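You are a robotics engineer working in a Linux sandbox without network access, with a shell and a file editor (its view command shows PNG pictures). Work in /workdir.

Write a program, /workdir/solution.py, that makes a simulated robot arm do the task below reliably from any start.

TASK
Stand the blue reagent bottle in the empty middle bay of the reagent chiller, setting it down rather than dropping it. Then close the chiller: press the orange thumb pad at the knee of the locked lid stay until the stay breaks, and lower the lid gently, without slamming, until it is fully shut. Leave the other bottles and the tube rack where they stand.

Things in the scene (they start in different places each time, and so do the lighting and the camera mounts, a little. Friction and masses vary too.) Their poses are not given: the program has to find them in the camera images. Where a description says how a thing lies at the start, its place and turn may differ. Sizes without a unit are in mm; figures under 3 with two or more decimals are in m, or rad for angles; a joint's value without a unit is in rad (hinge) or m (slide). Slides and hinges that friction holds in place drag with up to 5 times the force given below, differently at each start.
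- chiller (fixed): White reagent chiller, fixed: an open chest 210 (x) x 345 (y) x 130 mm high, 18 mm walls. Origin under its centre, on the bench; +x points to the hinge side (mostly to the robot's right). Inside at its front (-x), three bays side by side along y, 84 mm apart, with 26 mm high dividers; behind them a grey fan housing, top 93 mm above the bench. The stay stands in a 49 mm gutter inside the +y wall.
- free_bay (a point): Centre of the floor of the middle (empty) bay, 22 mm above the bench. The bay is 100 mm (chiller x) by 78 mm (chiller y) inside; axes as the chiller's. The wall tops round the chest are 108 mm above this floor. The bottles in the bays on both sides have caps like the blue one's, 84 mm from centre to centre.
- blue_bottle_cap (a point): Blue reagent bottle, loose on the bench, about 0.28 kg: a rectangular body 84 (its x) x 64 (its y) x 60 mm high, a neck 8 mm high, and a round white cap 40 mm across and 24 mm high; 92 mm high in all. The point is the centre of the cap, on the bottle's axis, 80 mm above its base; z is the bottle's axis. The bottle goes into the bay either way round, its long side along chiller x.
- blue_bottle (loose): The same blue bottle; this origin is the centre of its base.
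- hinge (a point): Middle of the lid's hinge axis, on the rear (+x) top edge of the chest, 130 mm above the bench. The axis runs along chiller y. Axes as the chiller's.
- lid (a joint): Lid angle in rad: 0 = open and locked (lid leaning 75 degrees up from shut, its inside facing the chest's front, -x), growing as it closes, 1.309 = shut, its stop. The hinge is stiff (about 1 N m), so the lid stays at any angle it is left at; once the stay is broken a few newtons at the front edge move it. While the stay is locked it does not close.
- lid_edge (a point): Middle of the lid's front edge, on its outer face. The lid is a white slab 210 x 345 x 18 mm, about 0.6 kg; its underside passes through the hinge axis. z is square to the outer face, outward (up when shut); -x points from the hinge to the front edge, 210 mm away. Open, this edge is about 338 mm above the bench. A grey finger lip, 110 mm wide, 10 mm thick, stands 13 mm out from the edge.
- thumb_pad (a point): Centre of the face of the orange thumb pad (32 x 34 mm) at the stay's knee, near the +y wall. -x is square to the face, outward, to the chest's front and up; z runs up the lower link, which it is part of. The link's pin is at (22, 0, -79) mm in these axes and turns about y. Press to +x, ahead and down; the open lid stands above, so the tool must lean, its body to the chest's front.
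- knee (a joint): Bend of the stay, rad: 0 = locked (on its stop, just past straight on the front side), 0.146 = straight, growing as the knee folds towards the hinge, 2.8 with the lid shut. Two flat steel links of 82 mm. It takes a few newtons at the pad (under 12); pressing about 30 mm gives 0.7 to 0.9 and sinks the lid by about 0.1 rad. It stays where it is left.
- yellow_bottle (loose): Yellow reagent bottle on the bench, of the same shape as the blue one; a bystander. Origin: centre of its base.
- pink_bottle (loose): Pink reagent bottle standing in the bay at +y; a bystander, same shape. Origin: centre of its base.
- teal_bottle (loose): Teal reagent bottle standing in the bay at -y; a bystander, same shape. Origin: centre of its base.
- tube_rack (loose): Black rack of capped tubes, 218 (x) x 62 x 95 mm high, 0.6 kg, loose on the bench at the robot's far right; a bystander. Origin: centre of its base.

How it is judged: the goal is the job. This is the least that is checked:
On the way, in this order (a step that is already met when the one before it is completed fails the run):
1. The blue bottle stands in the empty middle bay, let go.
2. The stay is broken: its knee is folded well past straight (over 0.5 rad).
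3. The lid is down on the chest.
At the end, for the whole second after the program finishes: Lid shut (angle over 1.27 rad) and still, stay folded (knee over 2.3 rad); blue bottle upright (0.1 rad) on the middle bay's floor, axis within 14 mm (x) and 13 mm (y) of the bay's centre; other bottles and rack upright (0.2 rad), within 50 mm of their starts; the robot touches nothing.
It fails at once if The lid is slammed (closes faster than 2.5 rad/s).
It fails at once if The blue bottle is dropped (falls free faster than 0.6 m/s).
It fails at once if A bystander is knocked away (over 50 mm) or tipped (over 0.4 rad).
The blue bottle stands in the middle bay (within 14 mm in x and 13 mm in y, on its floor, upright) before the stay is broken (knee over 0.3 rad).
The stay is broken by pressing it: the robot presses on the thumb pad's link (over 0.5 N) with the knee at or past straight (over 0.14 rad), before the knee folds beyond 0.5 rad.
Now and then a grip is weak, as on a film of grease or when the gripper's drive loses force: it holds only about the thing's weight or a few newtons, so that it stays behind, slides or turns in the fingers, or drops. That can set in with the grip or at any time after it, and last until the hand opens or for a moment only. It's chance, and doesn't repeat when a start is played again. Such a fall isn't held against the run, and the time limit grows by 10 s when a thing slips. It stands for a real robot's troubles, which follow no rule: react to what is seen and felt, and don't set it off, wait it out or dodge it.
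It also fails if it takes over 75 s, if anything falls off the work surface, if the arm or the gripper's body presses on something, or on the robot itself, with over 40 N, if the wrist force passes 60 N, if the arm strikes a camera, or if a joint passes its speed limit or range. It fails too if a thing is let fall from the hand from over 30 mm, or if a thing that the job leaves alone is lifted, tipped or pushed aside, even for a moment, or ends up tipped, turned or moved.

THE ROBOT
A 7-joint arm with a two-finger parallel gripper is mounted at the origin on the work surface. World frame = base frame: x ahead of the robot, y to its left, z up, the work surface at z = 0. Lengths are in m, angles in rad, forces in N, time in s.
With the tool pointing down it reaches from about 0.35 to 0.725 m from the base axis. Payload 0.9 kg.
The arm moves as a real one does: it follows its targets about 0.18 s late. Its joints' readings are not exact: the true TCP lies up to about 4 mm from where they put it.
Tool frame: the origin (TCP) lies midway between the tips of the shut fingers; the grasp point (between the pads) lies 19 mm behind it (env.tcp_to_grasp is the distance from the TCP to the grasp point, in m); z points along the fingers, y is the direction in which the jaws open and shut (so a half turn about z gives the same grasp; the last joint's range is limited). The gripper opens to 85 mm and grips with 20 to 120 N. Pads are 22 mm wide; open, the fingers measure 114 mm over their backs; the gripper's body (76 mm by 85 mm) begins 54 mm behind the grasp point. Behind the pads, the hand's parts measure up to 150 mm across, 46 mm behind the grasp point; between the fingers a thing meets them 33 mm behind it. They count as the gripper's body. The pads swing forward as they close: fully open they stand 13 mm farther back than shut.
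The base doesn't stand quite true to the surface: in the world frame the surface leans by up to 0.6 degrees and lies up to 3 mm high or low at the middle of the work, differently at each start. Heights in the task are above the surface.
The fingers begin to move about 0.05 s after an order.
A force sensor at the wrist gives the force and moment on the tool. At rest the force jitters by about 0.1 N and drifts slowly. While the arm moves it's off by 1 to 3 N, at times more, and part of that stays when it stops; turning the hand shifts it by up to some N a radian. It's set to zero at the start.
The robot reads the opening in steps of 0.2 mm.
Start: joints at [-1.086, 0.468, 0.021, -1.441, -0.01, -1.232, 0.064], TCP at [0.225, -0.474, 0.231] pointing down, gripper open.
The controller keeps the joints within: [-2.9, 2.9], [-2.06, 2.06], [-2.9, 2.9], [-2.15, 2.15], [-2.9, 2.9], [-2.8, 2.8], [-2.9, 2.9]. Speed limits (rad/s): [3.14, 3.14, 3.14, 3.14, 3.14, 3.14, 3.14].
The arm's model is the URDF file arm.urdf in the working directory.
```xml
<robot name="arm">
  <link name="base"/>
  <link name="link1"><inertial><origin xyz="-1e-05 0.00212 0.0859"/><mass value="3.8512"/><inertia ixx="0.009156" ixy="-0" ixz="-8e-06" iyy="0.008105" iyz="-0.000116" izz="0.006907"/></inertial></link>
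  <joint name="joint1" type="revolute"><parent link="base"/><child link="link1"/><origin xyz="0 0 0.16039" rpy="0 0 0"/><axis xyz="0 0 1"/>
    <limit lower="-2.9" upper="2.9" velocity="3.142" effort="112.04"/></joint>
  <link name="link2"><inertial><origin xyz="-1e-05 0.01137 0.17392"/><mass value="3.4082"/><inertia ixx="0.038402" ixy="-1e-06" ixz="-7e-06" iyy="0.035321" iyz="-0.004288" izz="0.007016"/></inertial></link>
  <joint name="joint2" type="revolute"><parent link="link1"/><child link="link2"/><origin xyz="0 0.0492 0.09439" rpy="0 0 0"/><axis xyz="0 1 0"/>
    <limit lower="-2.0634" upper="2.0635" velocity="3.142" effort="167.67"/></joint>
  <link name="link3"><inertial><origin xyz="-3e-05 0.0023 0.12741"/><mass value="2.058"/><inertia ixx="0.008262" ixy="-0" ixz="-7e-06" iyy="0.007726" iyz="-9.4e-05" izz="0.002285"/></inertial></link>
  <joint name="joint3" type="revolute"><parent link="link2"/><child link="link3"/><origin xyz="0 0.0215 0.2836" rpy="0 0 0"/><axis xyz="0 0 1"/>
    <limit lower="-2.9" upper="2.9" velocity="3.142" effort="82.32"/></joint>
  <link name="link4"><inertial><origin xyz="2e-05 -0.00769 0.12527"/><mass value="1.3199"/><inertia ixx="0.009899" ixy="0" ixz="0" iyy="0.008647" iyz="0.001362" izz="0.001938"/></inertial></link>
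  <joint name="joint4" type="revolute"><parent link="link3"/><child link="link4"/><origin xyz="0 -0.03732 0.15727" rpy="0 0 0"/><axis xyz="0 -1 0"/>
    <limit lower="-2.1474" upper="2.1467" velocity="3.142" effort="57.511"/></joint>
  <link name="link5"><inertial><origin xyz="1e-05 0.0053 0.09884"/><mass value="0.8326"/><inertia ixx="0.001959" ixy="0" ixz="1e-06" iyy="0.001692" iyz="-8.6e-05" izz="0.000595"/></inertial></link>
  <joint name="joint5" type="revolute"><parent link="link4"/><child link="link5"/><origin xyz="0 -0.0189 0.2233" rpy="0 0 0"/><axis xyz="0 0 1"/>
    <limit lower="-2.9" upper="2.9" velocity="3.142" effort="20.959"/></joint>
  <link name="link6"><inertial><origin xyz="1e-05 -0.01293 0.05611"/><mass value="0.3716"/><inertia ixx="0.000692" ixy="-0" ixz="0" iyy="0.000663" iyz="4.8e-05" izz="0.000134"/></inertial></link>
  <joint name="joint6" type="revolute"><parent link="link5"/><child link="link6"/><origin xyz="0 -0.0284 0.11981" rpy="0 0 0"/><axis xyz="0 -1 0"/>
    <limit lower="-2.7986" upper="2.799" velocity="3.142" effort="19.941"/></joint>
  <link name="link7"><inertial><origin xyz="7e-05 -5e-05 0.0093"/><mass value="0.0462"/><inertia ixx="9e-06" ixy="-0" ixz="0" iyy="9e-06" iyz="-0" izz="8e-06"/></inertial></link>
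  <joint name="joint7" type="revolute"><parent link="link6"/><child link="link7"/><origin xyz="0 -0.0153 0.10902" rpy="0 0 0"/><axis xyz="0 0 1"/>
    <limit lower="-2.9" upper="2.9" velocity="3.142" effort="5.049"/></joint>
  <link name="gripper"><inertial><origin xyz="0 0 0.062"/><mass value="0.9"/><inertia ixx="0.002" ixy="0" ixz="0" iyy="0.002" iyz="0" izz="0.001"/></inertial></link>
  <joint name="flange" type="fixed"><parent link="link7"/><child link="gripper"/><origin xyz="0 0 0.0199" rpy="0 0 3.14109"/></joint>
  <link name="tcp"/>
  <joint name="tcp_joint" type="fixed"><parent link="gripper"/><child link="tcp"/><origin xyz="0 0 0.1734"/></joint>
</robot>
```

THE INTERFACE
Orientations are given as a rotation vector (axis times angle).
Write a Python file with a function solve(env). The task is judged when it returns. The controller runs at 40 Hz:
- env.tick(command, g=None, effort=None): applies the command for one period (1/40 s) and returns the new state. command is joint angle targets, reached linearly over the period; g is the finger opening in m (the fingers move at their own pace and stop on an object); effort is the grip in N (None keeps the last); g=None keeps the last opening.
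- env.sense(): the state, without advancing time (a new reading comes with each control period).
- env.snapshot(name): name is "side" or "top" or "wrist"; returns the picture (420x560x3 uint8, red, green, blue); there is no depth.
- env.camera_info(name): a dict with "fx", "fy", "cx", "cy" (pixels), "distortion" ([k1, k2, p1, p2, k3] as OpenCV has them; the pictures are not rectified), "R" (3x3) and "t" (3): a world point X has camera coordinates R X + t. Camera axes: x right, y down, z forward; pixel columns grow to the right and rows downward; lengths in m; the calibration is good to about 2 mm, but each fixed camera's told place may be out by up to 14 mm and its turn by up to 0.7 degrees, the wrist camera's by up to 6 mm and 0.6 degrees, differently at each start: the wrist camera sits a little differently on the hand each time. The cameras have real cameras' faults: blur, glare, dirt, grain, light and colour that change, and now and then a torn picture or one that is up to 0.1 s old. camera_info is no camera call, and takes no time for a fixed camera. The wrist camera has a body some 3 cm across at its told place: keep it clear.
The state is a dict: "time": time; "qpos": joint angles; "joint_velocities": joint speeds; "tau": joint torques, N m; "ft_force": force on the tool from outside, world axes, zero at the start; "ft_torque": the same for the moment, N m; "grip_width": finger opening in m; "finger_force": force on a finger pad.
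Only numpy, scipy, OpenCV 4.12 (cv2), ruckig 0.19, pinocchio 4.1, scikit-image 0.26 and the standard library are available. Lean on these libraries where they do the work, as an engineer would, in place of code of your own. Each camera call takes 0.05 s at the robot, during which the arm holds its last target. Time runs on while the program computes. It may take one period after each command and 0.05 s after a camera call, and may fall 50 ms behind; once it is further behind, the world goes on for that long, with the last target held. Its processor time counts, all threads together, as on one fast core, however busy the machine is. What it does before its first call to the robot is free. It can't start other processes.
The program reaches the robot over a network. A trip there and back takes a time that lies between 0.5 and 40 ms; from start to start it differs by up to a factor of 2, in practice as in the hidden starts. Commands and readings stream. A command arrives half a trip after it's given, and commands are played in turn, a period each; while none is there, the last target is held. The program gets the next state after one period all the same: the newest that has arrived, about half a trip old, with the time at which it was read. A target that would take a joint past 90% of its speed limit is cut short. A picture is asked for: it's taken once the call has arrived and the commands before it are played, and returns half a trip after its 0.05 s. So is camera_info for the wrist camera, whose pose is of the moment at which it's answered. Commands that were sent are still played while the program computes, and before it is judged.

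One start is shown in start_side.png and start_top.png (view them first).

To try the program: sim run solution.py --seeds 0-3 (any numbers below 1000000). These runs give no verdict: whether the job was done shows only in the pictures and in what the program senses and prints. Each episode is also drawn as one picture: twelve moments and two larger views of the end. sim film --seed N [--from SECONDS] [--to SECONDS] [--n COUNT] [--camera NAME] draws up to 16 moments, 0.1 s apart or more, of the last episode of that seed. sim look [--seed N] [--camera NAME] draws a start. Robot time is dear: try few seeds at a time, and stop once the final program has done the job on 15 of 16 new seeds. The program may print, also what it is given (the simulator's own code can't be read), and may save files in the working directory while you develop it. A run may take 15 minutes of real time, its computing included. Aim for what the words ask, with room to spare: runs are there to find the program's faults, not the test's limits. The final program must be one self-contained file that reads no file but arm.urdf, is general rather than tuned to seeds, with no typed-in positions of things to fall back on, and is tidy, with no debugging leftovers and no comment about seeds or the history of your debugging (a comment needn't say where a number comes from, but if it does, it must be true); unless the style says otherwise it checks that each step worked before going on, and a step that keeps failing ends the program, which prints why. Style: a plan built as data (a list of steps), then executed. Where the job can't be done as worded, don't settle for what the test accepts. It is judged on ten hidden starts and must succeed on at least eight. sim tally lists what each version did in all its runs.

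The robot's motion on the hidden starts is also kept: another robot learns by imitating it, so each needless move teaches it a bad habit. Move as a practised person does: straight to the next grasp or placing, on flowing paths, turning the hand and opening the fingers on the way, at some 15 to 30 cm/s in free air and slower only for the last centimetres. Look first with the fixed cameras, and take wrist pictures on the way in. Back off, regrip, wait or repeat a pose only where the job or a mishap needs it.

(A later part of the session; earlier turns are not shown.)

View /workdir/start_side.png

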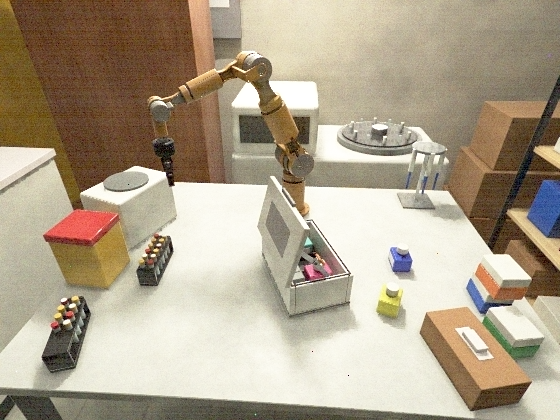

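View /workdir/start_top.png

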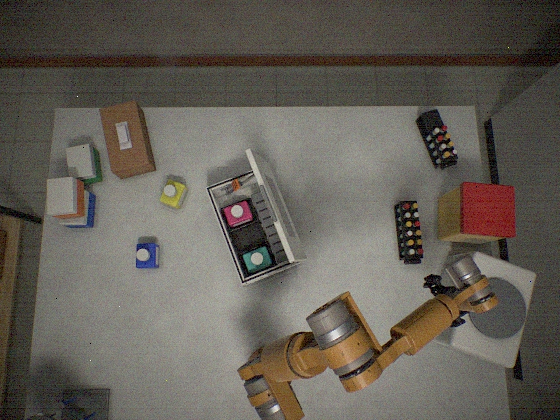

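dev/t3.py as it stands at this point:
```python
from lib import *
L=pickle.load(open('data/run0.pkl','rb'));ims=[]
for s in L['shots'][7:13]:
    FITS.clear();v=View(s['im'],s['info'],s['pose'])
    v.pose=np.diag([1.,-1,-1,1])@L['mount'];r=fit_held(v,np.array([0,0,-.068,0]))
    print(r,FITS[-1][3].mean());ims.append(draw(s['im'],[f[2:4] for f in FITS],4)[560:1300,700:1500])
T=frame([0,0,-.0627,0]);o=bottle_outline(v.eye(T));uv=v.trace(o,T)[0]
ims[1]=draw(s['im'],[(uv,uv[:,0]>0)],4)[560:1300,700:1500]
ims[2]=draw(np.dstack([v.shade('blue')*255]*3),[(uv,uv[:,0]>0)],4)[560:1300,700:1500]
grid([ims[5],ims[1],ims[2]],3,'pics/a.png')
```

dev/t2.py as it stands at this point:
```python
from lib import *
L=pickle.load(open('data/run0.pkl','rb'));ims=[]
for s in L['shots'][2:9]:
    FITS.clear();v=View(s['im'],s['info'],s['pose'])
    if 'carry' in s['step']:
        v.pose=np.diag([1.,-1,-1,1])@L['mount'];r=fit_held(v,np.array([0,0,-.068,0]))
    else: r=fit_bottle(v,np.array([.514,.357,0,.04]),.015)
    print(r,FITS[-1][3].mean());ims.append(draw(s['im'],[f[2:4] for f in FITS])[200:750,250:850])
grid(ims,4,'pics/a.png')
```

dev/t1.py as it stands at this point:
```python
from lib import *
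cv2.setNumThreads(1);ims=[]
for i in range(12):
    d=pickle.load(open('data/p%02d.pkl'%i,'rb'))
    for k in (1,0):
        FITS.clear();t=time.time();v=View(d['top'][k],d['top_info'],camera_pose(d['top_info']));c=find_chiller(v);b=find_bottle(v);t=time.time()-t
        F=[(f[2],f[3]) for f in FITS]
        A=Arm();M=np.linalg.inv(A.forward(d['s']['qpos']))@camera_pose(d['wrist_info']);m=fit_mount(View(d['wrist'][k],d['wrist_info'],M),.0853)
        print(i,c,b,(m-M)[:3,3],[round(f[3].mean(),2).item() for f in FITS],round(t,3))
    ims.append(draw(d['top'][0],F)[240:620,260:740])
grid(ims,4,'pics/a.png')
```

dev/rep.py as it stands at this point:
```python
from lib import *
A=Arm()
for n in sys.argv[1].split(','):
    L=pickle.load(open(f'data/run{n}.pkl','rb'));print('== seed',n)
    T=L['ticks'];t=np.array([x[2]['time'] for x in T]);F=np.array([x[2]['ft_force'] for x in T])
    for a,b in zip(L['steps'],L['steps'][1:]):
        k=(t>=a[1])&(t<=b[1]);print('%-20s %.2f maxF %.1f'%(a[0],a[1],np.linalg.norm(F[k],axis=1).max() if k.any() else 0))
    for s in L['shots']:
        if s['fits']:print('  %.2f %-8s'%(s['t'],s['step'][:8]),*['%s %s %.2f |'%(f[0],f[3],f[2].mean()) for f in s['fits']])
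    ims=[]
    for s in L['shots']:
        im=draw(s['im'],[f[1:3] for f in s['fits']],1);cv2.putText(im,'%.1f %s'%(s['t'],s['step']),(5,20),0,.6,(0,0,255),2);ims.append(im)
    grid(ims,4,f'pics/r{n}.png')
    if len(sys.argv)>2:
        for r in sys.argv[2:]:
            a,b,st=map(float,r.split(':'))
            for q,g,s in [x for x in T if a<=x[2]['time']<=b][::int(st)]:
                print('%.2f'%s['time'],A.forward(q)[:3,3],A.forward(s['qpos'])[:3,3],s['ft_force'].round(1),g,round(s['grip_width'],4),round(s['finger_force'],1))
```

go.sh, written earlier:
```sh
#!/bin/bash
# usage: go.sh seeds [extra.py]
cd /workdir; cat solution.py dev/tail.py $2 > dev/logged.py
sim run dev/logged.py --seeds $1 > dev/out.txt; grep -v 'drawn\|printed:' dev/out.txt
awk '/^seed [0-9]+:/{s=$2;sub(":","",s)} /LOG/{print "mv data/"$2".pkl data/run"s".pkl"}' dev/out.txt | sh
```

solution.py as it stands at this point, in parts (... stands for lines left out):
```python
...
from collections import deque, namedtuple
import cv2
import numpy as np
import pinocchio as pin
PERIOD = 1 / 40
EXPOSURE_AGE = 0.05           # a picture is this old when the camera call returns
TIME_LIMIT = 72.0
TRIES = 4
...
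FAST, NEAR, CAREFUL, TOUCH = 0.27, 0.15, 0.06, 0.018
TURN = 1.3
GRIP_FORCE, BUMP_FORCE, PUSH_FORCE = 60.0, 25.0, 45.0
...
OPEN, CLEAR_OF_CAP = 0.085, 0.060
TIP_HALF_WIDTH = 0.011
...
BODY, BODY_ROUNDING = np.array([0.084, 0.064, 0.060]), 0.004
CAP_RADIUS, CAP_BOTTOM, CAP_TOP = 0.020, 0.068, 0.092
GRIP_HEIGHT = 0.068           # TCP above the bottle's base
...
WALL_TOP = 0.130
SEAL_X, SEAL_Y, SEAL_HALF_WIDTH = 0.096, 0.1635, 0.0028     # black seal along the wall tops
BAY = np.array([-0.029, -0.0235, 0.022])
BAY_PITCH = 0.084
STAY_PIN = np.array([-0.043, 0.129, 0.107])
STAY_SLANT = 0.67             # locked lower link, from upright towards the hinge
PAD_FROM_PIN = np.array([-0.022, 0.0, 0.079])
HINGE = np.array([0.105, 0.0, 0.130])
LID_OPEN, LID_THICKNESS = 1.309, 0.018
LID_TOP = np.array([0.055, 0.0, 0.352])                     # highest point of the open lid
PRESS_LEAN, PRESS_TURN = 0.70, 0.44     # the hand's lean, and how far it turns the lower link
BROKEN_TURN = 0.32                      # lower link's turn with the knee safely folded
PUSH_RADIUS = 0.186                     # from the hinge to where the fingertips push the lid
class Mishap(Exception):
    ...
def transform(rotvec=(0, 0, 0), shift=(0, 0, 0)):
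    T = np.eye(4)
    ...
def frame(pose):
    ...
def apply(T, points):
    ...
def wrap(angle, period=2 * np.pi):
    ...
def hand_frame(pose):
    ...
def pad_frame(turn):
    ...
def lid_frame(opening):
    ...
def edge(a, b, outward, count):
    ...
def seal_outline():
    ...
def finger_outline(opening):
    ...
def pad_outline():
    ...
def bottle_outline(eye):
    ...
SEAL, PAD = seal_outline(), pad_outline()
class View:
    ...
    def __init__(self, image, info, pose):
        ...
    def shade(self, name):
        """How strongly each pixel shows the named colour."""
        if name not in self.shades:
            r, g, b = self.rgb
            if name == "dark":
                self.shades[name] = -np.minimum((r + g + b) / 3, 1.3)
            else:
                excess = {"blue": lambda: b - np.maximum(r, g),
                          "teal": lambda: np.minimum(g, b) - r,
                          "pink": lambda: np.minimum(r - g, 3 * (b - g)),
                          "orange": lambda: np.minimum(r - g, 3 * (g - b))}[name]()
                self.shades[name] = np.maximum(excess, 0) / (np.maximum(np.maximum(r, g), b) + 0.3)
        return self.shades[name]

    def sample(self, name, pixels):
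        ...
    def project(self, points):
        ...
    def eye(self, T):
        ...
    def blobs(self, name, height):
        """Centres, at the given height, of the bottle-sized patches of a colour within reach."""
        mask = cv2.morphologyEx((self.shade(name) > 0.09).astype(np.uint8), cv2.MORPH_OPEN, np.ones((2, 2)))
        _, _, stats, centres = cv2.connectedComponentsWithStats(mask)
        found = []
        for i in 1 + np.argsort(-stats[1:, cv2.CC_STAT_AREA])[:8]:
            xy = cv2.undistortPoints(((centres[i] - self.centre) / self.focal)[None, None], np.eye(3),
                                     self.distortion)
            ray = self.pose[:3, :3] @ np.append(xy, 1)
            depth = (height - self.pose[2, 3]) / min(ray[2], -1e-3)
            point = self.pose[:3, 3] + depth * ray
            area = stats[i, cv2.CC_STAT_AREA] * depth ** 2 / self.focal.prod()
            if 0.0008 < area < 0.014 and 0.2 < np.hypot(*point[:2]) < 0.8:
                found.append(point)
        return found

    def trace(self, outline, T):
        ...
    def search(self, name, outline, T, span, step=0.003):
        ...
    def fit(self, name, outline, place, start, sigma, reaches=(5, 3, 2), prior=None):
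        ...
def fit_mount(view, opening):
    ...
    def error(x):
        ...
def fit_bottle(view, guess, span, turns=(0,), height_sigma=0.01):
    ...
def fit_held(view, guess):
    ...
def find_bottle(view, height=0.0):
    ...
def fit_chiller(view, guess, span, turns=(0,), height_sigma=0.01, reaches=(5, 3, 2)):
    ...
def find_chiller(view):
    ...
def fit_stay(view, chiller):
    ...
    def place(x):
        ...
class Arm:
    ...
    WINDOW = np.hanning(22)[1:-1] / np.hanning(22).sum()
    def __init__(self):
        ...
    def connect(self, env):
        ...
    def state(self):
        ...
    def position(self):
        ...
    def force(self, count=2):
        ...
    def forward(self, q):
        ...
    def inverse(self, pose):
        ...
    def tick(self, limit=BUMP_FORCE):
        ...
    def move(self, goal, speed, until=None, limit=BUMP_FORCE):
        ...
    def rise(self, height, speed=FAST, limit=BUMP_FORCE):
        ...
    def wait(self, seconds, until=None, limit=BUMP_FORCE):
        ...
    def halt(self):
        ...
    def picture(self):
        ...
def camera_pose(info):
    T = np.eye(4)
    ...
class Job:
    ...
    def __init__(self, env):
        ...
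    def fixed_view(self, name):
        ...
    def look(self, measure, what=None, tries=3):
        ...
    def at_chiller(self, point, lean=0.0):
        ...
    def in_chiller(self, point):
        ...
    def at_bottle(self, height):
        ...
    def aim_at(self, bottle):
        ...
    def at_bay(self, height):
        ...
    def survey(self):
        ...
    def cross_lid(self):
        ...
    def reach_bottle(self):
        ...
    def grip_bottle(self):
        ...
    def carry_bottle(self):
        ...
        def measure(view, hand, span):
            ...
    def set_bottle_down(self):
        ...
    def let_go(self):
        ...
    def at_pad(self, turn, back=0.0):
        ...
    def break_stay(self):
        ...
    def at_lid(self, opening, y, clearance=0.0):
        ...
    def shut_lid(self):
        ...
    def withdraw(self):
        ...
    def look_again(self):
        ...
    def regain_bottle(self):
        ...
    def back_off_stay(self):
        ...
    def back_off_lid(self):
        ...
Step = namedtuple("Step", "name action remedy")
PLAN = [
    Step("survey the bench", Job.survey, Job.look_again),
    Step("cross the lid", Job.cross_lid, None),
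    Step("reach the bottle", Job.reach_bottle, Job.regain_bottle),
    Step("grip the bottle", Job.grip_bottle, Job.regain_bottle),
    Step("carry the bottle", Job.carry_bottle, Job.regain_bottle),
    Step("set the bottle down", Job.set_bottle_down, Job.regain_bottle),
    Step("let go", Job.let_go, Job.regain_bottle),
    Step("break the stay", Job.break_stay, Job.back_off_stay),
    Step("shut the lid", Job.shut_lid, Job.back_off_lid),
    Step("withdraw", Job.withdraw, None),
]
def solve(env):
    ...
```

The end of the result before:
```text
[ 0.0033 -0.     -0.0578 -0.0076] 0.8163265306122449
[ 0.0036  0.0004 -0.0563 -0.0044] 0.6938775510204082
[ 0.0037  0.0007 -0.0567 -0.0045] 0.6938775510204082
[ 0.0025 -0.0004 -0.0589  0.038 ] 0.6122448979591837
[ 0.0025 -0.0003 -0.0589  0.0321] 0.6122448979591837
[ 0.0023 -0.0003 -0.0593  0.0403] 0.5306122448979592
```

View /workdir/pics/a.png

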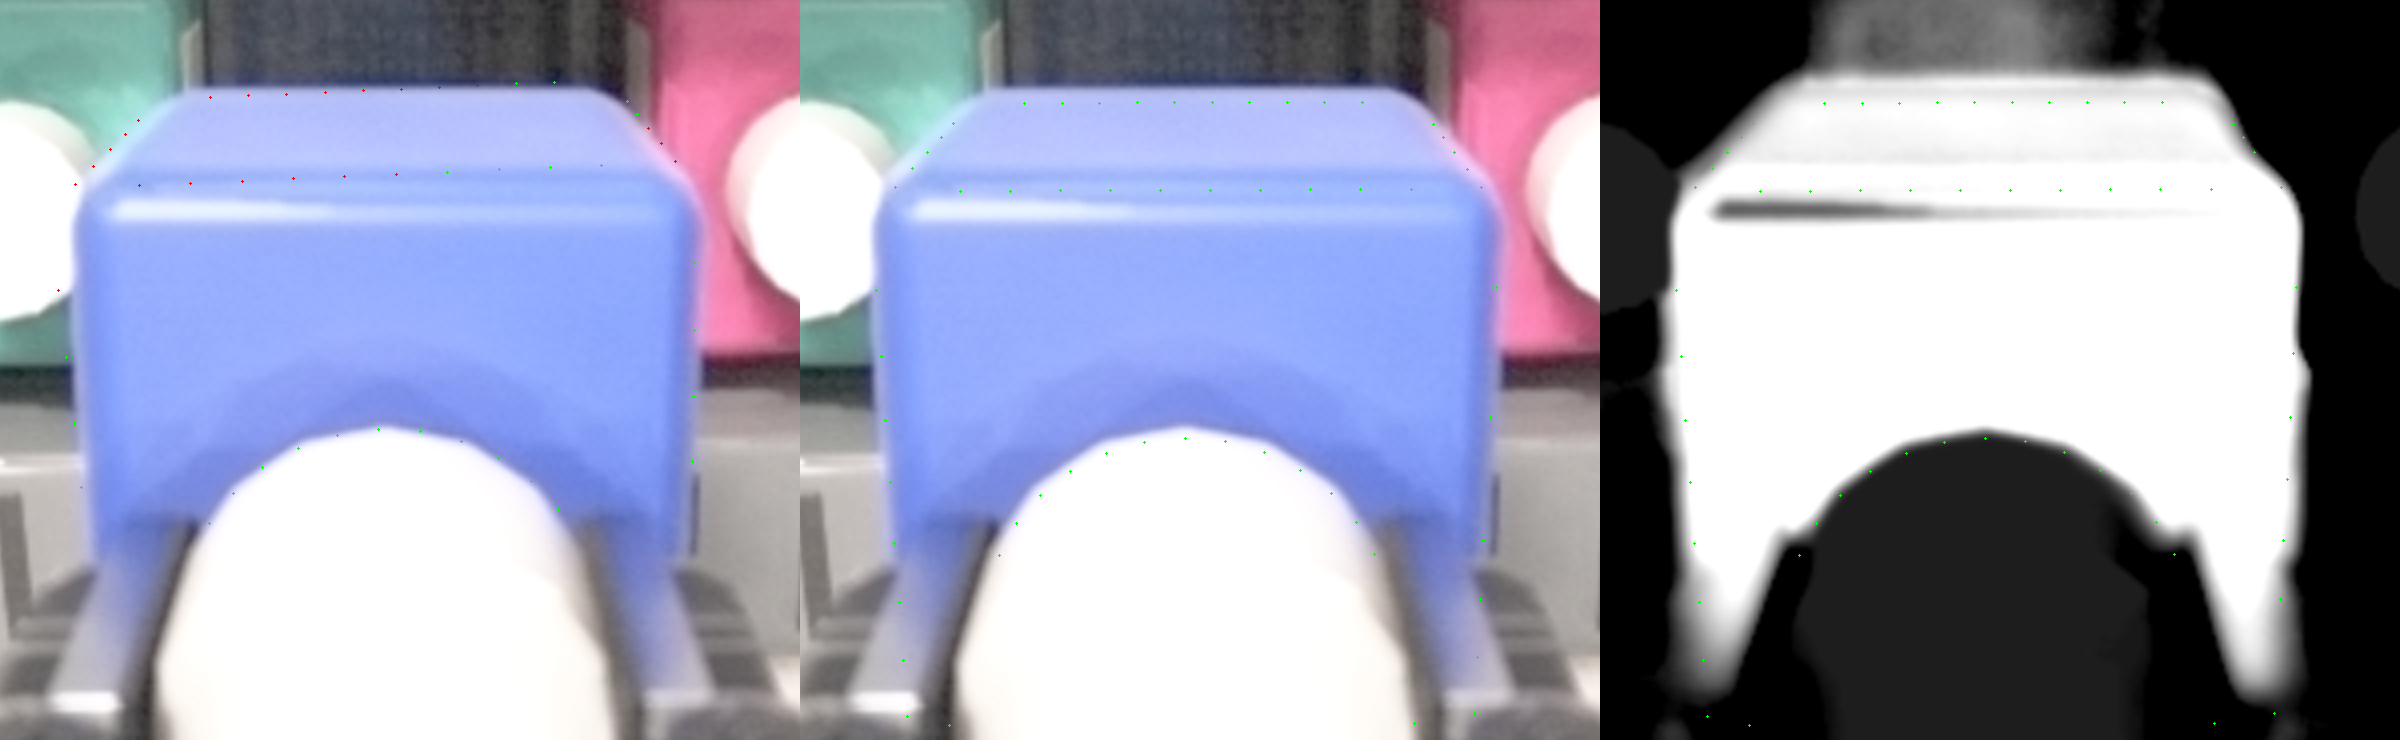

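```bash
cd /workdir; python - <<'E'
s=open('solution.py').read()
s=s.replace("np.maximum(excess, 0) / (np.maximum(np.maximum(r, g), b) + 0.3)","np.maximum(excess, 0)")
s=s.replace("self.shade(name) > 0.09","self.shade(name) > 0.08")
open('solution.py','w').write(s)
E
python dev/t3.py;python dev/t2.py; python dev/t1.py | awk 'NR%2'; dev/go.sh 0; python dev/rep.py 0
```

View /workdir/pics/r0.png

```text
[ 0.0023 -0.     -0.0627 -0.0005] 0.673469387755102
[ 0.0024  0.0001 -0.0613  0.0006] 0.6122448979591837
[ 0.0024 -0.0004 -0.0608  0.0076] 0.7142857142857143
[ 0.0024 -0.0003 -0.0607  0.0098] 0.7142857142857143
[ 0.0024  0.0001 -0.061  -0.0008] 0.5918367346938775
[ 0.0026 -0.0001 -0.0603  0.002 ] 0.6530612244897959
[0.5129 0.3577 0.0001 0.0354] 0.8170731707317073
[0.5144 0.3578 0.0026 0.0386] 0.7282608695652174
[0.5133 0.3586 0.0015 0.033 ] 0.875
[0.5135 0.3553 0.0046 0.0425] 0.7361111111111112
[0.5139 0.3582 0.0012 0.0426] 0.6623376623376623
[ 0.0023 -0.     -0.0627 -0.0005] 0.673469387755102
[ 0.0024  0.0001 -0.0613  0.0006] 0.6122448979591837
0 [ 0.5602  0.05   -0.     -1.0195] [ 0.5453  0.3433 -0.      0.5925] [0.0025 0.0047 0.0001] [0.99, 0.93, 1.0] 0.038
1 [ 0.5541 -0.0278  0.     -1.1669] [ 0.4975  0.2696 -0.      0.835 ] [-0.0002  0.0006  0.0019] [1.0, 0.87, 1.0] 0.029
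2 [ 0.5436 -0.0896  0.     -1.366 ] [0.5527 0.4135 0.     1.3903] [ 0.0047  0.     -0.0017] [1.0, 0.98, 1.0] 0.028
3 [ 0.5109 -0.1208  0.     -1.4024] [ 0.5302  0.3626 -0.      0.0092] [ 0.003  -0.001   0.0015] [1.0, 0.79, 1.0] 0.029
4 [ 0.5496 -0.155  -0.     -1.377 ] [ 0.3754  0.3258 -0.      0.8529] [-0.0008  0.0008 -0.0051] [0.99, 0.9, 1.0] 0.03
5 [ 0.5204 -0.0196  0.     -1.2457] [ 0.5523  0.3067 -0.      2.2862] [ 0.0004 -0.0009  0.0033] [1.0, 0.87, 1.0] 0.029
6 [ 0.5564 -0.0706 -0.     -1.296 ] [ 0.4721  0.3523 -0.      0.4665] [-0.0041 -0.0005 -0.003 ] [1.0, 0.87, 1.0] 0.028
7 [ 0.4761 -0.0763  0.     -1.3032] [ 0.4422  0.2992 -0.      1.551 ] [0.0004 0.0024 0.0006] [1.0, 0.86, 1.0] 0.029
8 [ 0.5851  0.0486  0.     -1.0906] [0.3736 0.1945 0.     1.9099] [0.0017 0.0029 0.0005] [1.0, 1.0, 1.0] 0.027
9 [ 0.5716 -0.0398  0.     -1.0938] [ 0.5     0.2888 -0.      0.9166] [ 0.0004 -0.0015  0.0004] [1.0, 0.01, 0.96, 1.0] 0.042
10 [ 0.4816 -0.21   -0.     -1.3471] [ 0.4964  0.2376 -0.      1.7335] [ 0.0035  0.0044 -0.0034] [1.0, 0.87, 0.87] 0.029
11 [ 0.4299 -0.1268 -0.     -1.3848] [ 0.3497  0.2836 -0.      2.0868] [ 0.0049 -0.0008 -0.0024] [1.0, 0.11, 0.21, 0.91, 1.0] 0.055
seed 0: ran (21.43 s)
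  peaks (forces smoothed over 0.04 s; joint_speed as a share of its limit): {'wrist_N': 23.67, 'joint_speed': 0.5}
    Done in 19.9 s: the bottle is in its bay and the lid is shut.
    LOG r215014_10444
1 run
== seed 0
survey the bench     0.00 maxF 0.0
cross the lid        0.00 maxF 3.8
reach the bottle     1.69 maxF 5.8
grip the bottle      5.03 maxF 20.3
carry the bottle     5.72 maxF 20.3
set the bottle down  8.74 maxF 10.5
let go               10.57 maxF 16.1
break the stay       11.33 maxF 25.3
shut the lid         14.15 maxF 22.1
withdraw             18.82 maxF 22.4
  0.07 survey t dark [ 0.4949 -0.1257  0.     -1.4024] 1.00 | blue [ 0.5302  0.3626 -0.      0.0116] 0.80 |
  0.14 survey t dark [ 0.001   0.0034 -0.0001 -0.0012 -0.0014 -0.0057] 1.00 |
  4.18 reach th blue [0.5131 0.3576 0.0007 0.0382] 0.72 |
  4.60 reach th blue [0.5142 0.3578 0.0028 0.036 ] 0.73 |
  8.50 carry th dark [ 0.4973 -0.1218  0.0019 -1.3866] 0.96 | blue [ 0.002   0.0005 -0.069   0.0098] 0.71 |
  8.74 carry th dark [ 0.4964 -0.1221  0.0017 -1.3861] 0.94 | blue [ 0.0024 -0.     -0.0662  0.0097] 0.69 |
  11.33 let go   blue [ 0.4685 -0.1007  0.021   1.7584] 0.68 |
  14.15 break th orange [0.3239 0.0011] 1.00 |
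```

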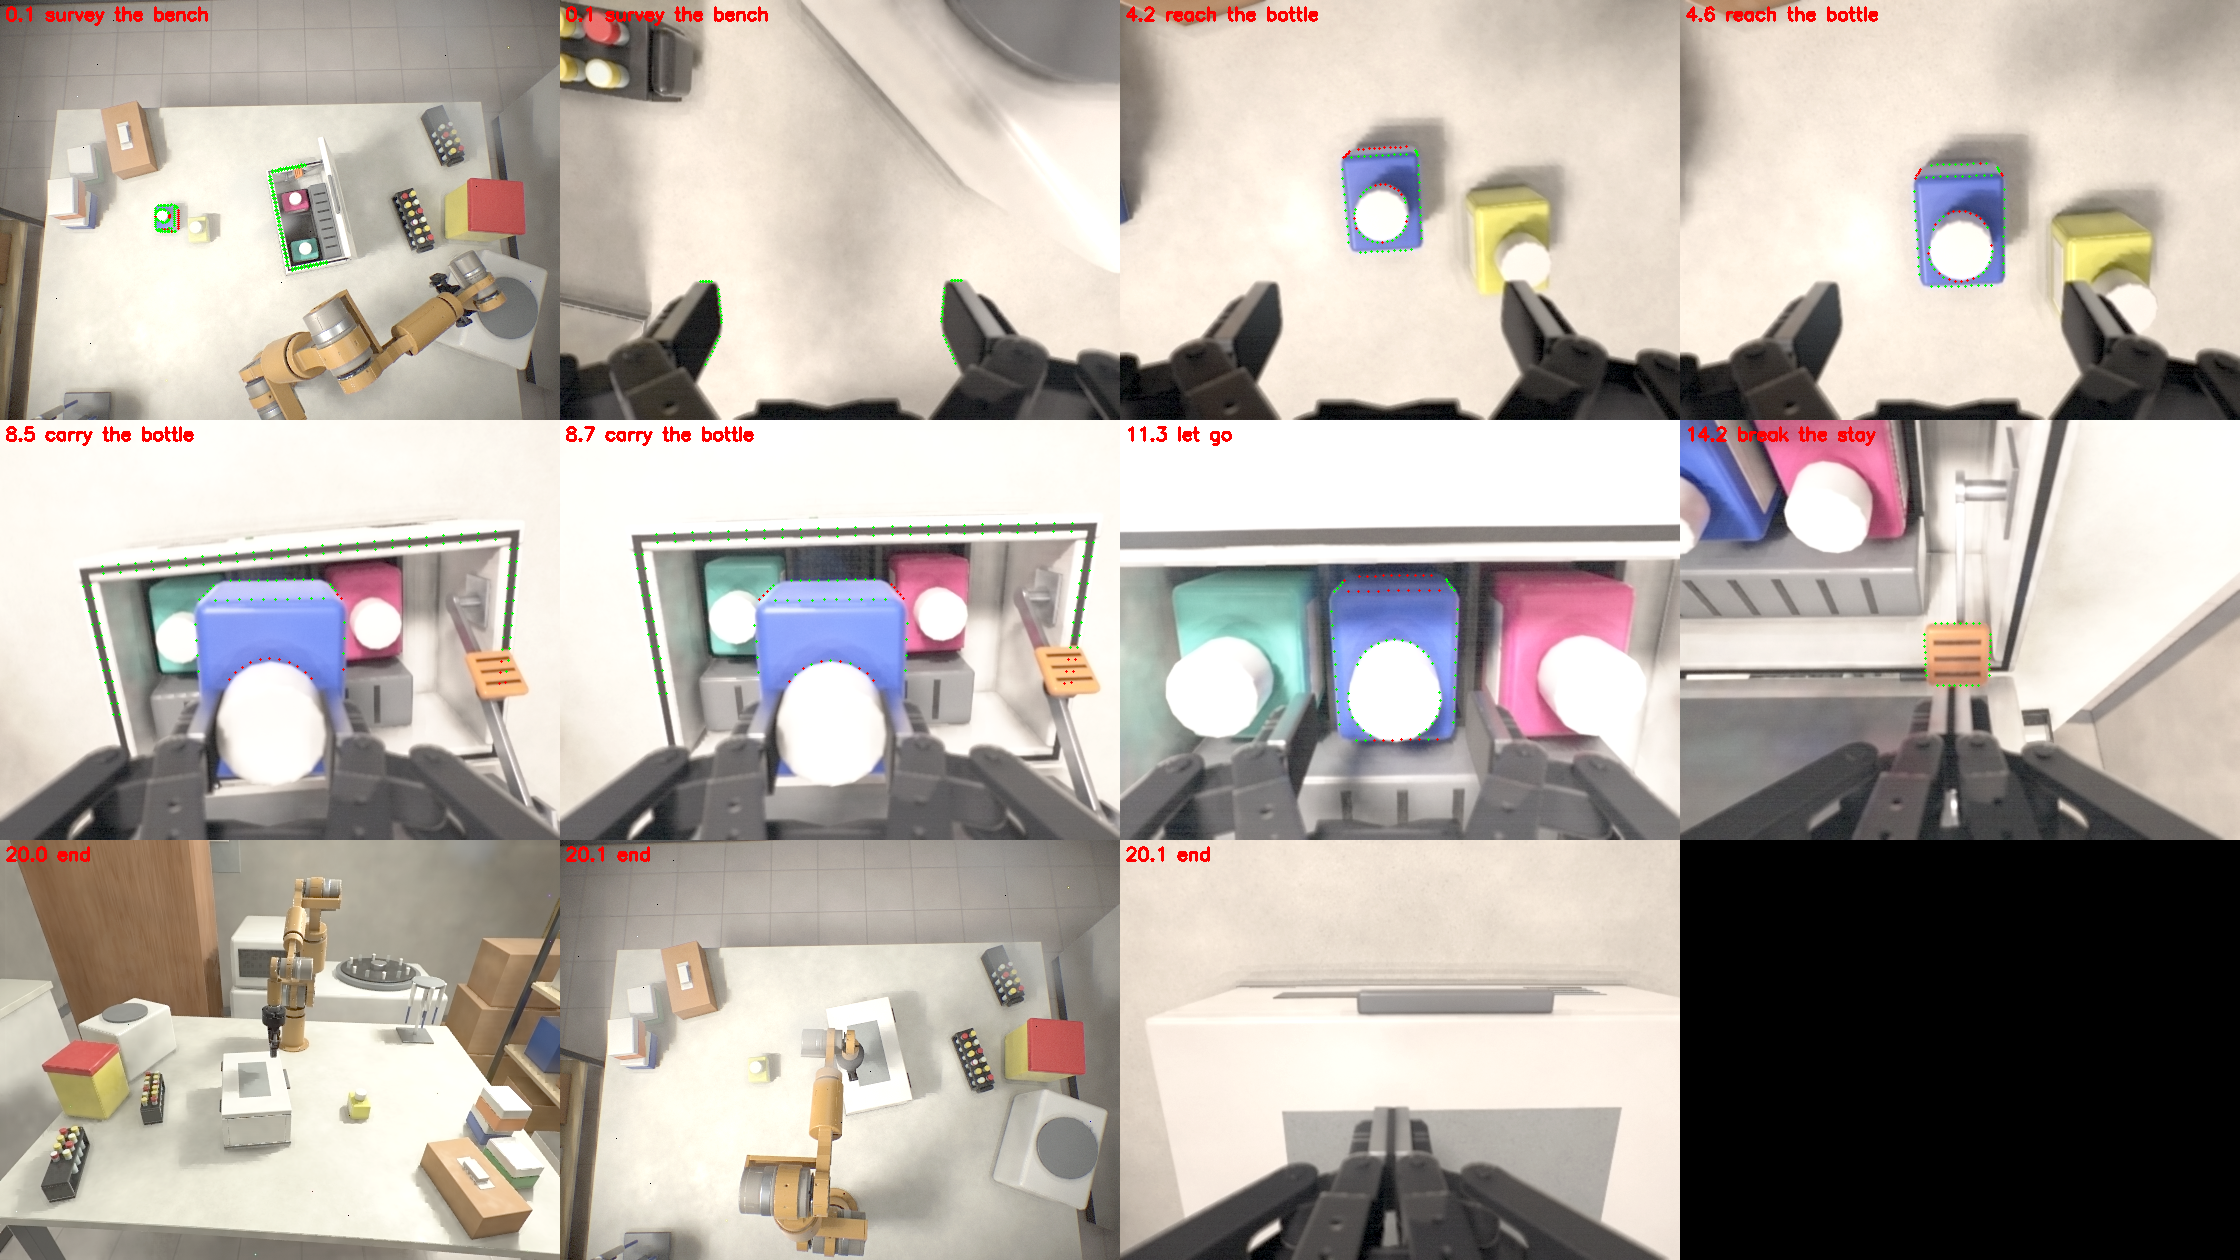

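```bash
cd /workdir; python dev/rep.py 0 9.2:11:2 12.4:14.2:2 15.3:19.3:3 | tail -n +20; sim film --seed 0 --from 9 --to 19 --n 16
```

```text
9.22 [ 0.4685 -0.1002  0.1817] [ 0.469  -0.0996  0.2088] [-2.8 -7.7 -3.5] 0.0 0.0378 60.4
9.27 [ 0.4684 -0.1003  0.1741] [ 0.4689 -0.0996  0.2016] [-1.1 -6.6 -2.5] 0.0 0.0378 60.4
9.32 [ 0.4684 -0.1003  0.1664] [ 0.4689 -0.0997  0.1942] [-2.  -6.5 -3. ] 0.0 0.0378 60.4
9.37 [ 0.4684 -0.1003  0.1587] [ 0.4688 -0.0997  0.1867] [-2.3 -6.2 -2.4] 0.0 0.0378 60.4
9.42 [ 0.4684 -0.1003  0.1512] [ 0.4688 -0.0998  0.1792] [-2.2 -6.6 -1.3] 0.0 0.0378 60.4
9.47 [ 0.4684 -0.1003  0.1439] [ 0.4687 -0.0998  0.1716] [-2.  -7.3 -2. ] 0.0 0.0378 60.4
9.52 [ 0.4684 -0.1003  0.1371] [ 0.4687 -0.0998  0.164 ] [-3.  -5.9 -3.1] 0.0 0.0378 60.4
9.57 [ 0.4684 -0.1003  0.1311] [ 0.4686 -0.0998  0.1565] [-1.5 -7.  -2.5] 0.0 0.0378 60.4
9.62 [ 0.4684 -0.1003  0.126 ] [ 0.4686 -0.0998  0.1493] [-0.3 -6.4 -1.8] 0.0 0.0378 60.4
9.67 [ 0.4684 -0.1003  0.1218] [ 0.4685 -0.0998  0.1424] [-1.6 -7.2 -1.5] 0.0 0.0378 60.4
9.72 [ 0.4684 -0.1003  0.1181] [ 0.4683 -0.0998  0.1362] [-3.2 -6.7 -3.6] 0.0 0.0378 60.4
9.77 [ 0.4684 -0.1003  0.1149] [ 0.4683 -0.0998  0.1307] [-2.4 -5.7 -2.7] 0.0 0.0378 60.4
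9.82 [ 0.4684 -0.1003  0.1119] [ 0.4682 -0.0999  0.1259] [-1.8 -6.4 -3.4] 0.0 0.0378 60.4
9.87 [ 0.4684 -0.1003  0.1089] [ 0.4683 -0.1     0.1217] [-2.6 -6.5 -2.8] 0.0 0.0378 60.4
9.92 [ 0.4684 -0.1003  0.1059] [ 0.4684 -0.1001  0.118 ] [-2.4 -5.8 -3.3] 0.0 0.0378 60.4
9.97 [ 0.4684 -0.1003  0.1031] [ 0.4685 -0.1001  0.1146] [-3.7 -5.9 -3.4] 0.0 0.0378 60.4
10.02 [ 0.4684 -0.1003  0.1005] [ 0.4686 -0.1002  0.1114] [-2.7 -5.5 -3.6] 0.0 0.0378 60.4
10.07 [ 0.4684 -0.1003  0.0983] [ 0.4686 -0.1002  0.1084] [-2.  -5.5 -3.2] 0.0 0.0378 60.4
10.12 [ 0.4684 -0.1003  0.0964] [ 0.4686 -0.1002  0.1055] [-1.3 -6.3 -3.3] 0.0 0.0378 60.4
10.17 [ 0.4684 -0.1003  0.095 ] [ 0.4685 -0.1002  0.1028] [-2.6 -5.3 -2.8] 0.0 0.0378 60.4
10.22 [ 0.4684 -0.1003  0.0938] [ 0.4685 -0.1002  0.1004] [-3.  -6.  -2.7] 0.0 0.0378 60.4
10.27 [ 0.4684 -0.1003  0.0928] [ 0.4684 -0.1002  0.0983] [-2.9 -6.6 -3. ] 0.0 0.0378 60.4
10.32 [ 0.4684 -0.1003  0.0919] [ 0.4684 -0.1002  0.0966] [-2.2 -6.9 -2.6] 0.0 0.0378 60.4
10.37 [ 0.4684 -0.1003  0.091 ] [ 0.4684 -0.1002  0.0952] [-2.2 -7.  -2.9] 0.0 0.0378 60.4
10.42 [ 0.4684 -0.1003  0.0901] [ 0.4685 -0.1003  0.0939] [-2.3 -6.1 -2.1] 0.0 0.0378 60.4
10.47 [ 0.4684 -0.1003  0.0892] [ 0.4685 -0.1003  0.0929] [-1.7 -5.8 -2.6] 0.0 0.0378 60.4
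10.52 [ 0.4684 -0.1003  0.0883] [ 0.4685 -0.1003  0.0918] [-2.2 -6.4 -2.5] 0.0 0.0378 60.4
10.57 [ 0.4684 -0.1003  0.0873] [ 0.4687 -0.1008  0.0913] [-2.4 -8.4  5.8] 0.0 0.0378 61.2
10.62 [ 0.4687 -0.1008  0.0913] [ 0.4689 -0.1013  0.091 ] [-3.  -7.1 14.1] 0.06 0.0378 62.0
10.67 [ 0.4687 -0.1008  0.0913] [ 0.469  -0.1012  0.0907] [-1.7 -6.5  0.7] 0.06 0.0415 0.0
10.72 [ 0.4687 -0.1008  0.0913] [ 0.4691 -0.1012  0.0905] [-2.  -6.5  0.6] 0.06 0.0486 0.0
10.77 [ 0.4687 -0.1008  0.0914] [ 0.4691 -0.1012  0.0905] [-2.2 -6.3  0.4] 0.06 0.056 0.0
10.82 [ 0.4687 -0.1008  0.0918] [ 0.4691 -0.1012  0.0905] [-2.3 -6.4  0.2] 0.06 0.0598 0.0
10.87 [ 0.4687 -0.1008  0.0931] [ 0.4689 -0.1012  0.0905] [-2.4 -6.6  0.2] 0.06 0.06 0.0
10.92 [ 0.4687 -0.1008  0.0958] [ 0.4684 -0.1012  0.0905] [-1.7 -6.6  0. ] 0.06 0.06 0.0
10.97 [ 0.4687 -0.1008  0.1003] [ 0.4676 -0.1009  0.0905] [-1.8 -6.1 -0.2] 0.06 0.06 0.0
12.41 [ 0.6172 -0.0661  0.1991] [ 0.6065 -0.0491  0.212 ] [-2.7 -3.9  1.3] 0.0 0.0 0.0
12.46 [ 0.6181 -0.071   0.1952] [ 0.6092 -0.0529  0.2092] [-3.4 -4.5  2.9] 0.0 0.0 0.0
12.51 [ 0.6189 -0.0752  0.1918] [ 0.6122 -0.0567  0.2061] [-2.9 -3.8  1. ] 0.0 0.0 0.0
12.56 [ 0.6196 -0.0788  0.1889] [ 0.6153 -0.0607  0.2032] [-2.  -3.9  1.9] 0.0 0.0 0.0
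12.61 [ 0.6201 -0.0818  0.1866] [ 0.6176 -0.0652  0.2001] [-2.7 -4.1  2.2] 0.0 0.0 0.0
12.66 [ 0.6206 -0.0845  0.1846] [ 0.6188 -0.0699  0.1967] [-2.1 -6.6  2.2] 0.0 0.0 0.0
12.71 [ 0.6211 -0.087   0.183 ] [ 0.6194 -0.0744  0.1934] [-2.7 -7.2  2.2] 0.0 0.0 0.0
12.76 [ 0.6216 -0.0895  0.1814] [ 0.6199 -0.0783  0.1904] [-2.9 -6.   2.2] 0.0 0.0 0.0
12.81 [ 0.622 -0.092  0.18 ] [ 0.6204 -0.0817  0.1878] [-2.6 -5.6  1.7] 0.0 0.0 0.0
12.86 [ 0.6225 -0.0945  0.1785] [ 0.6209 -0.0846  0.1855] [-2.8 -6.   1.5] 0.0 0.0 0.0
12.91 [ 0.623 -0.097  0.177] [ 0.6214 -0.0874  0.1836] [-2.3 -6.2  1.3] 0.0 0.0 0.0
12.96 [ 0.6234 -0.0994  0.1754] [ 0.6219 -0.0897  0.182 ] [-6.9  2.2 12.1] 0.0 -0.0 6.4
13.01 [ 0.6239 -0.1018  0.1738] [ 0.6223 -0.0914  0.1812] [-8.6  1.1 12. ] 0.0 -0.0 6.4
13.06 [ 0.6243 -0.1041  0.172 ] [ 0.6227 -0.0935  0.1802] [-9.1  1.2 12.4] 0.0 -0.0 6.3
13.11 [ 0.6247 -0.1063  0.1702] [ 0.6231 -0.0961  0.1789] [-8.8  1.1 11.8] 0.0 -0.0 6.0
13.16 [ 0.6251 -0.1084  0.1684] [ 0.6236 -0.0988  0.1774] [-8.7  0.7 13.5] 0.0 -0.0 6.7
13.21 [ 0.6255 -0.1103  0.1667] [ 0.624  -0.1013  0.176 ] [-9.5  0.9 14.3] 0.0 -0.0 7.3
13.26 [ 0.6257 -0.1118  0.1653] [ 0.6244 -0.1036  0.1745] [-10.7   2.   15.1] 0.0 -0.0 7.9
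13.31 [ 0.626  -0.1129  0.1642] [ 0.6248 -0.1057  0.1731] [-11.1   2.4  16.9] 0.0 0.0 9.2
13.36 [ 0.6261 -0.1137  0.1635] [ 0.6252 -0.1075  0.1718] [-11.9   3.3  18.8] 0.0 0.0 10.2
13.41 [ 0.6262 -0.1141  0.1631] [ 0.6255 -0.109   0.1707] [-12.6   4.   19.7] 0.0 -0.0 10.6
13.46 [ 0.6262 -0.1141  0.1632] [ 0.6257 -0.1103  0.1697] [-13.4   4.5  21. ] 0.0 -0.0 10.9
13.51 [ 0.6261 -0.1137  0.1641] [ 0.6259 -0.1113  0.1689] [-13.5   4.6  20.4] 0.0 -0.0 11.1
13.56 [ 0.6259 -0.1129  0.1659] [ 0.626  -0.1119  0.1684] [-13.4   4.3  20.3] 0.0 -0.0 11.0
13.61 [ 0.6257 -0.1114  0.1688] [ 0.6261 -0.1121  0.1683] [-13.1   4.6  19.7] 0.0 -0.0 10.8
13.66 [ 0.6253 -0.1093  0.1731] [ 0.6261 -0.1121  0.1683] [-13.    4.4  19.7] 0.0 -0.0 10.8
13.71 [ 0.6248 -0.1068  0.1784] [ 0.626  -0.1121  0.1683] [-11.4   4.7  18.4] 0.0 -0.0 10.3
13.76 [ 0.6242 -0.1038  0.1844] [ 0.6258 -0.1121  0.1686] [-3.7  1.   6.2] 0.0 -0.0 3.8
13.81 [ 0.6237 -0.1006  0.1909] [ 0.6247 -0.1125  0.1698] [-2.7 -6.6  1.6] 0.0 0.0 0.0
13.86 [ 0.6231 -0.0974  0.1975] [ 0.6227 -0.1127  0.1733] [-3.5 -6.4  1.1] 0.0 0.0 0.0
13.91 [ 0.6224 -0.0942  0.2041] [ 0.6221 -0.1107  0.1785] [-3.1 -7.4  1.5] 0.0 0.0 0.0
13.96 [ 0.6214 -0.091   0.2106] [ 0.6223 -0.1071  0.1849] [-4.5 -6.8  3.2] 0.0 0.0 0.0
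14.01 [ 0.62   -0.0878  0.2169] [ 0.6224 -0.103   0.1918] [-2.7 -6.4  3.1] 0.0 0.0 0.0
14.06 [ 0.618  -0.0845  0.223 ] [ 0.6222 -0.0988  0.1988] [-2.1 -4.2  2.5] 0.0 0.0 0.0
14.18 [ 0.6151 -0.0813  0.2289] [ 0.62   -0.0899  0.214 ] [-2.8 -4.8  2.7] 0.0 0.0 0.0
15.30 [ 0.483  -0.1596  0.3829] [ 0.4921 -0.1228  0.3749] [-3.1 -6.1 -0.5] 0.0 0.0 0.0
15.38 [ 0.4812 -0.1739  0.3845] [ 0.4883 -0.1352  0.3808] [-1.3 -7.4  1.4] 0.0 0.0 0.0
15.45 [ 0.4798 -0.1864  0.3839] [ 0.4856 -0.149   0.3846] [-1.3 -5.3  1.6] 0.0 0.0 0.0
15.53 [ 0.4793 -0.1964  0.3801] [ 0.4835 -0.1627  0.3864] [-2.8 -6.7  0.2] 0.0 0.0 0.0
15.60 [ 0.4795 -0.2038  0.3729] [ 0.4821 -0.1754  0.3861] [-1.  -7.6  0.8] 0.0 0.0 0.0
15.68 [ 0.4803 -0.2095  0.3635] [ 0.4812 -0.1861  0.3832] [-0.3 -7.1  0.1] 0.0 0.0 0.0
15.75 [ 0.4812 -0.2146  0.3535] [ 0.4807 -0.195   0.3779] [-0.8 -7.   0.5] 0.0 0.0 0.0
15.82 [ 0.4822 -0.2196  0.3435] [ 0.4821 -0.2032  0.3702] [-1.4 -6.2  0.8] 0.0 0.0 0.0
15.90 [ 0.4829 -0.2234  0.3343] [ 0.4824 -0.2098  0.3599] [-1.4 -6.2 -0.4] 0.0 0.0 0.0
15.97 [ 0.4832 -0.2249  0.3269] [ 0.4827 -0.2153  0.3493] [-1.9 -6.  -0.6] 0.0 0.0 0.0
16.05 [ 0.4829 -0.2233  0.3218] [ 0.483  -0.2196  0.3396] [-1.7 -7.9 -0.1] 0.0 0.0 0.0
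16.12 [ 0.482  -0.2189  0.3189] [ 0.483  -0.2219  0.3315] [-1.5 -6.7 -0.7] 0.0 0.0 0.0
16.20 [ 0.4809 -0.213   0.317 ] [ 0.4823 -0.2225  0.3255] [-2.3 -7.5 -0.6] 0.0 0.0 0.0
16.27 [ 0.4798 -0.2068  0.3155] [ 0.4815 -0.2206  0.3201] [-1.8 -7.7 -0.8] 0.0 0.0 0.0
16.35 [ 0.4786 -0.2005  0.3139] [ 0.4808 -0.2158  0.3163] [-1.9 -7.5 -0.3] 0.0 0.0 0.0
16.43 [ 0.4774 -0.1943  0.3121] [ 0.48   -0.2097  0.3147] [-3.3 -7.9  0.1] 0.0 0.0 0.0
16.50 [ 0.4763 -0.188   0.3102] [ 0.4791 -0.2034  0.3137] [-2.  -6.3  0.4] 0.0 0.0 0.0
16.57 [ 0.4751 -0.1818  0.3081] [ 0.4785 -0.1992  0.313 ] [ -0.9 -20.3   1.2] 0.0 -0.0 6.9
16.65 [ 0.4739 -0.1752  0.3056] [ 0.4779 -0.1969  0.3124] [  2.5 -21.    1.3] 0.0 0.0 7.0
16.73 [ 0.4725 -0.1678  0.3024] [ 0.4769 -0.1911  0.3109] [  2.  -17.3   2.7] 0.0 0.0 6.4
16.80 [ 0.4709 -0.1593  0.2981] [ 0.4756 -0.1841  0.3086] [  1.4 -16.6   5.1] 0.0 0.0 5.9
16.88 [ 0.4692 -0.15    0.2929] [ 0.4743 -0.1761  0.3057] [  0.3 -15.7   7.7] 0.0 0.0 5.6
16.95 [ 0.4674 -0.1405  0.2869] [ 0.4727 -0.1674  0.3021] [ -1.3 -14.8   8.8] 0.0 -0.0 5.3
17.02 [ 0.4657 -0.1312  0.2801] [ 0.471  -0.158   0.2975] [ -3.  -11.9  12.3] 0.0 -0.0 5.1
17.10 [ 0.464  -0.1224  0.2728] [ 0.4693 -0.1481  0.292 ] [ -2.6 -10.3  12.9] 0.0 -0.0 4.8
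17.18 [ 0.4624 -0.114   0.265 ] [ 0.4675 -0.1381  0.2856] [-4.5 -8.6 13. ] 0.0 -0.0 4.6
17.25 [ 0.461  -0.1061  0.2566] [ 0.4658 -0.1285  0.2786] [-5.  -7.9 13.2] 0.0 -0.0 4.4
17.32 [ 0.4596 -0.0987  0.2478] [ 0.4641 -0.1193  0.2708] [-6.2 -5.8 12.2] 0.0 -0.0 4.2
17.40 [ 0.4583 -0.0919  0.2385] [ 0.4626 -0.1106  0.2625] [-5.9 -5.5 11.1] 0.0 -0.0 4.0
17.48 [ 0.4572 -0.0857  0.2288] [ 0.4612 -0.1026  0.2538] [-3.3 -4.3  8.6] 0.0 -0.0 3.7
17.55 [ 0.4561 -0.0801  0.2187] [ 0.4599 -0.0956  0.2452] [-4.1 -5.3  6.3] 0.0 -0.0 3.4
17.62 [ 0.4552 -0.0751  0.2083] [ 0.4588 -0.0894  0.2367] [-3.3 -5.5  6.2] 0.0 -0.0 3.3
17.70 [ 0.4544 -0.0708  0.1978] [ 0.4577 -0.0834  0.2272] [-5.8 -6.1  7.6] 0.0 -0.0 3.2
17.77 [ 0.4537 -0.0673  0.188 ] [ 0.4567 -0.0777  0.2169] [-4.7 -4.5  6.5] 0.0 -0.0 3.0
17.85 [ 0.4533 -0.0648  0.1798] [ 0.4558 -0.0728  0.2065] [-2.9 -3.8  6. ] 0.0 -0.0 2.8
17.93 [ 0.4529 -0.0632  0.1733] [ 0.4551 -0.0688  0.1967] [-3.4 -3.4  6.1] 0.0 -0.0 2.5
18.00 [ 0.4527 -0.0621  0.1682] [ 0.4545 -0.0658  0.188 ] [-4.  -3.9  4.1] 0.0 -0.0 2.2
18.07 [ 0.4526 -0.0613  0.164 ] [ 0.4541 -0.0636  0.1806] [-2.8 -2.9  4.9] 0.0 -0.0 2.1
18.15 [ 0.4525 -0.0606  0.1604] [ 0.4538 -0.062   0.1739] [-3.4 -3.3  3.7] 0.0 -0.0 1.9
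18.23 [ 0.4524 -0.0601  0.1576] [ 0.4536 -0.0608  0.1683] [-2.5 -4.2  3.6] 0.0 -0.0 1.8
18.30 [ 0.4523 -0.0598  0.1556] [ 0.4533 -0.0603  0.1637] [-0.4 -3.6  3.5] 0.0 -0.0 1.6
18.38 [ 0.4523 -0.0596  0.1541] [ 0.4531 -0.06    0.1601] [-0.5 -3.5  3.9] 0.0 -0.0 1.4
18.45 [ 0.4523 -0.0595  0.1528] [ 0.4529 -0.0598  0.1575] [-1.2 -4.2  2.9] 0.0 -0.0 1.3
18.52 [ 0.4522 -0.0594  0.1514] [ 0.4527 -0.0597  0.1554] [-0.7 -4.7  2.7] 0.0 -0.0 1.2
18.60 [ 0.4522 -0.0592  0.1501] [ 0.4526 -0.0595  0.1538] [-1.1 -4.3  2.5] 0.0 -0.0 1.2
18.68 [ 0.4522 -0.0592  0.1488] [ 0.4525 -0.0594  0.1523] [-0.2 -4.9  2.2] 0.0 -0.0 1.1
18.75 [ 0.4522 -0.0592  0.1474] [ 0.4524 -0.0593  0.1509] [-0.5 -5.5  2.5] 0.0 -0.0 1.1
18.82 [ 0.4522 -0.0592  0.1461] [ 0.4524 -0.0593  0.1503] [-3.8 -3.3 17.7] 0.0 -0.0 8.7
18.90 [ 0.4524 -0.0593  0.1504] [ 0.4525 -0.0593  0.1502] [-6.  -3.  21.4] 0.0 -0.0 10.7
18.98 [ 0.4524 -0.0593  0.1516] [ 0.4525 -0.0593  0.1503] [-6.  -3.3 21.1] 0.0 -0.0 10.6
19.05 [ 0.4524 -0.0593  0.1552] [ 0.4524 -0.0593  0.1503] [-4.2 -3.6 20. ] 0.0 -0.0 10.0
19.12 [ 0.4524 -0.0593  0.1619] [ 0.4524 -0.0593  0.1504] [ 0.6 -5.4  5.9] 0.0 -0.0 2.9
19.20 [ 0.4524 -0.0593  0.1713] [ 0.4497 -0.0592  0.1511] [-3.3 -6.6 -0.1] 0.0 -0.0 0.0
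19.27 [ 0.4524 -0.0593  0.1821] [ 0.4486 -0.0592  0.1562] [-3.7 -6.4 -1.2] 0.0 0.0 0.0
picture: /workdir/pics/part_0_0.png
```

View /workdir/pics/part_0_0.png

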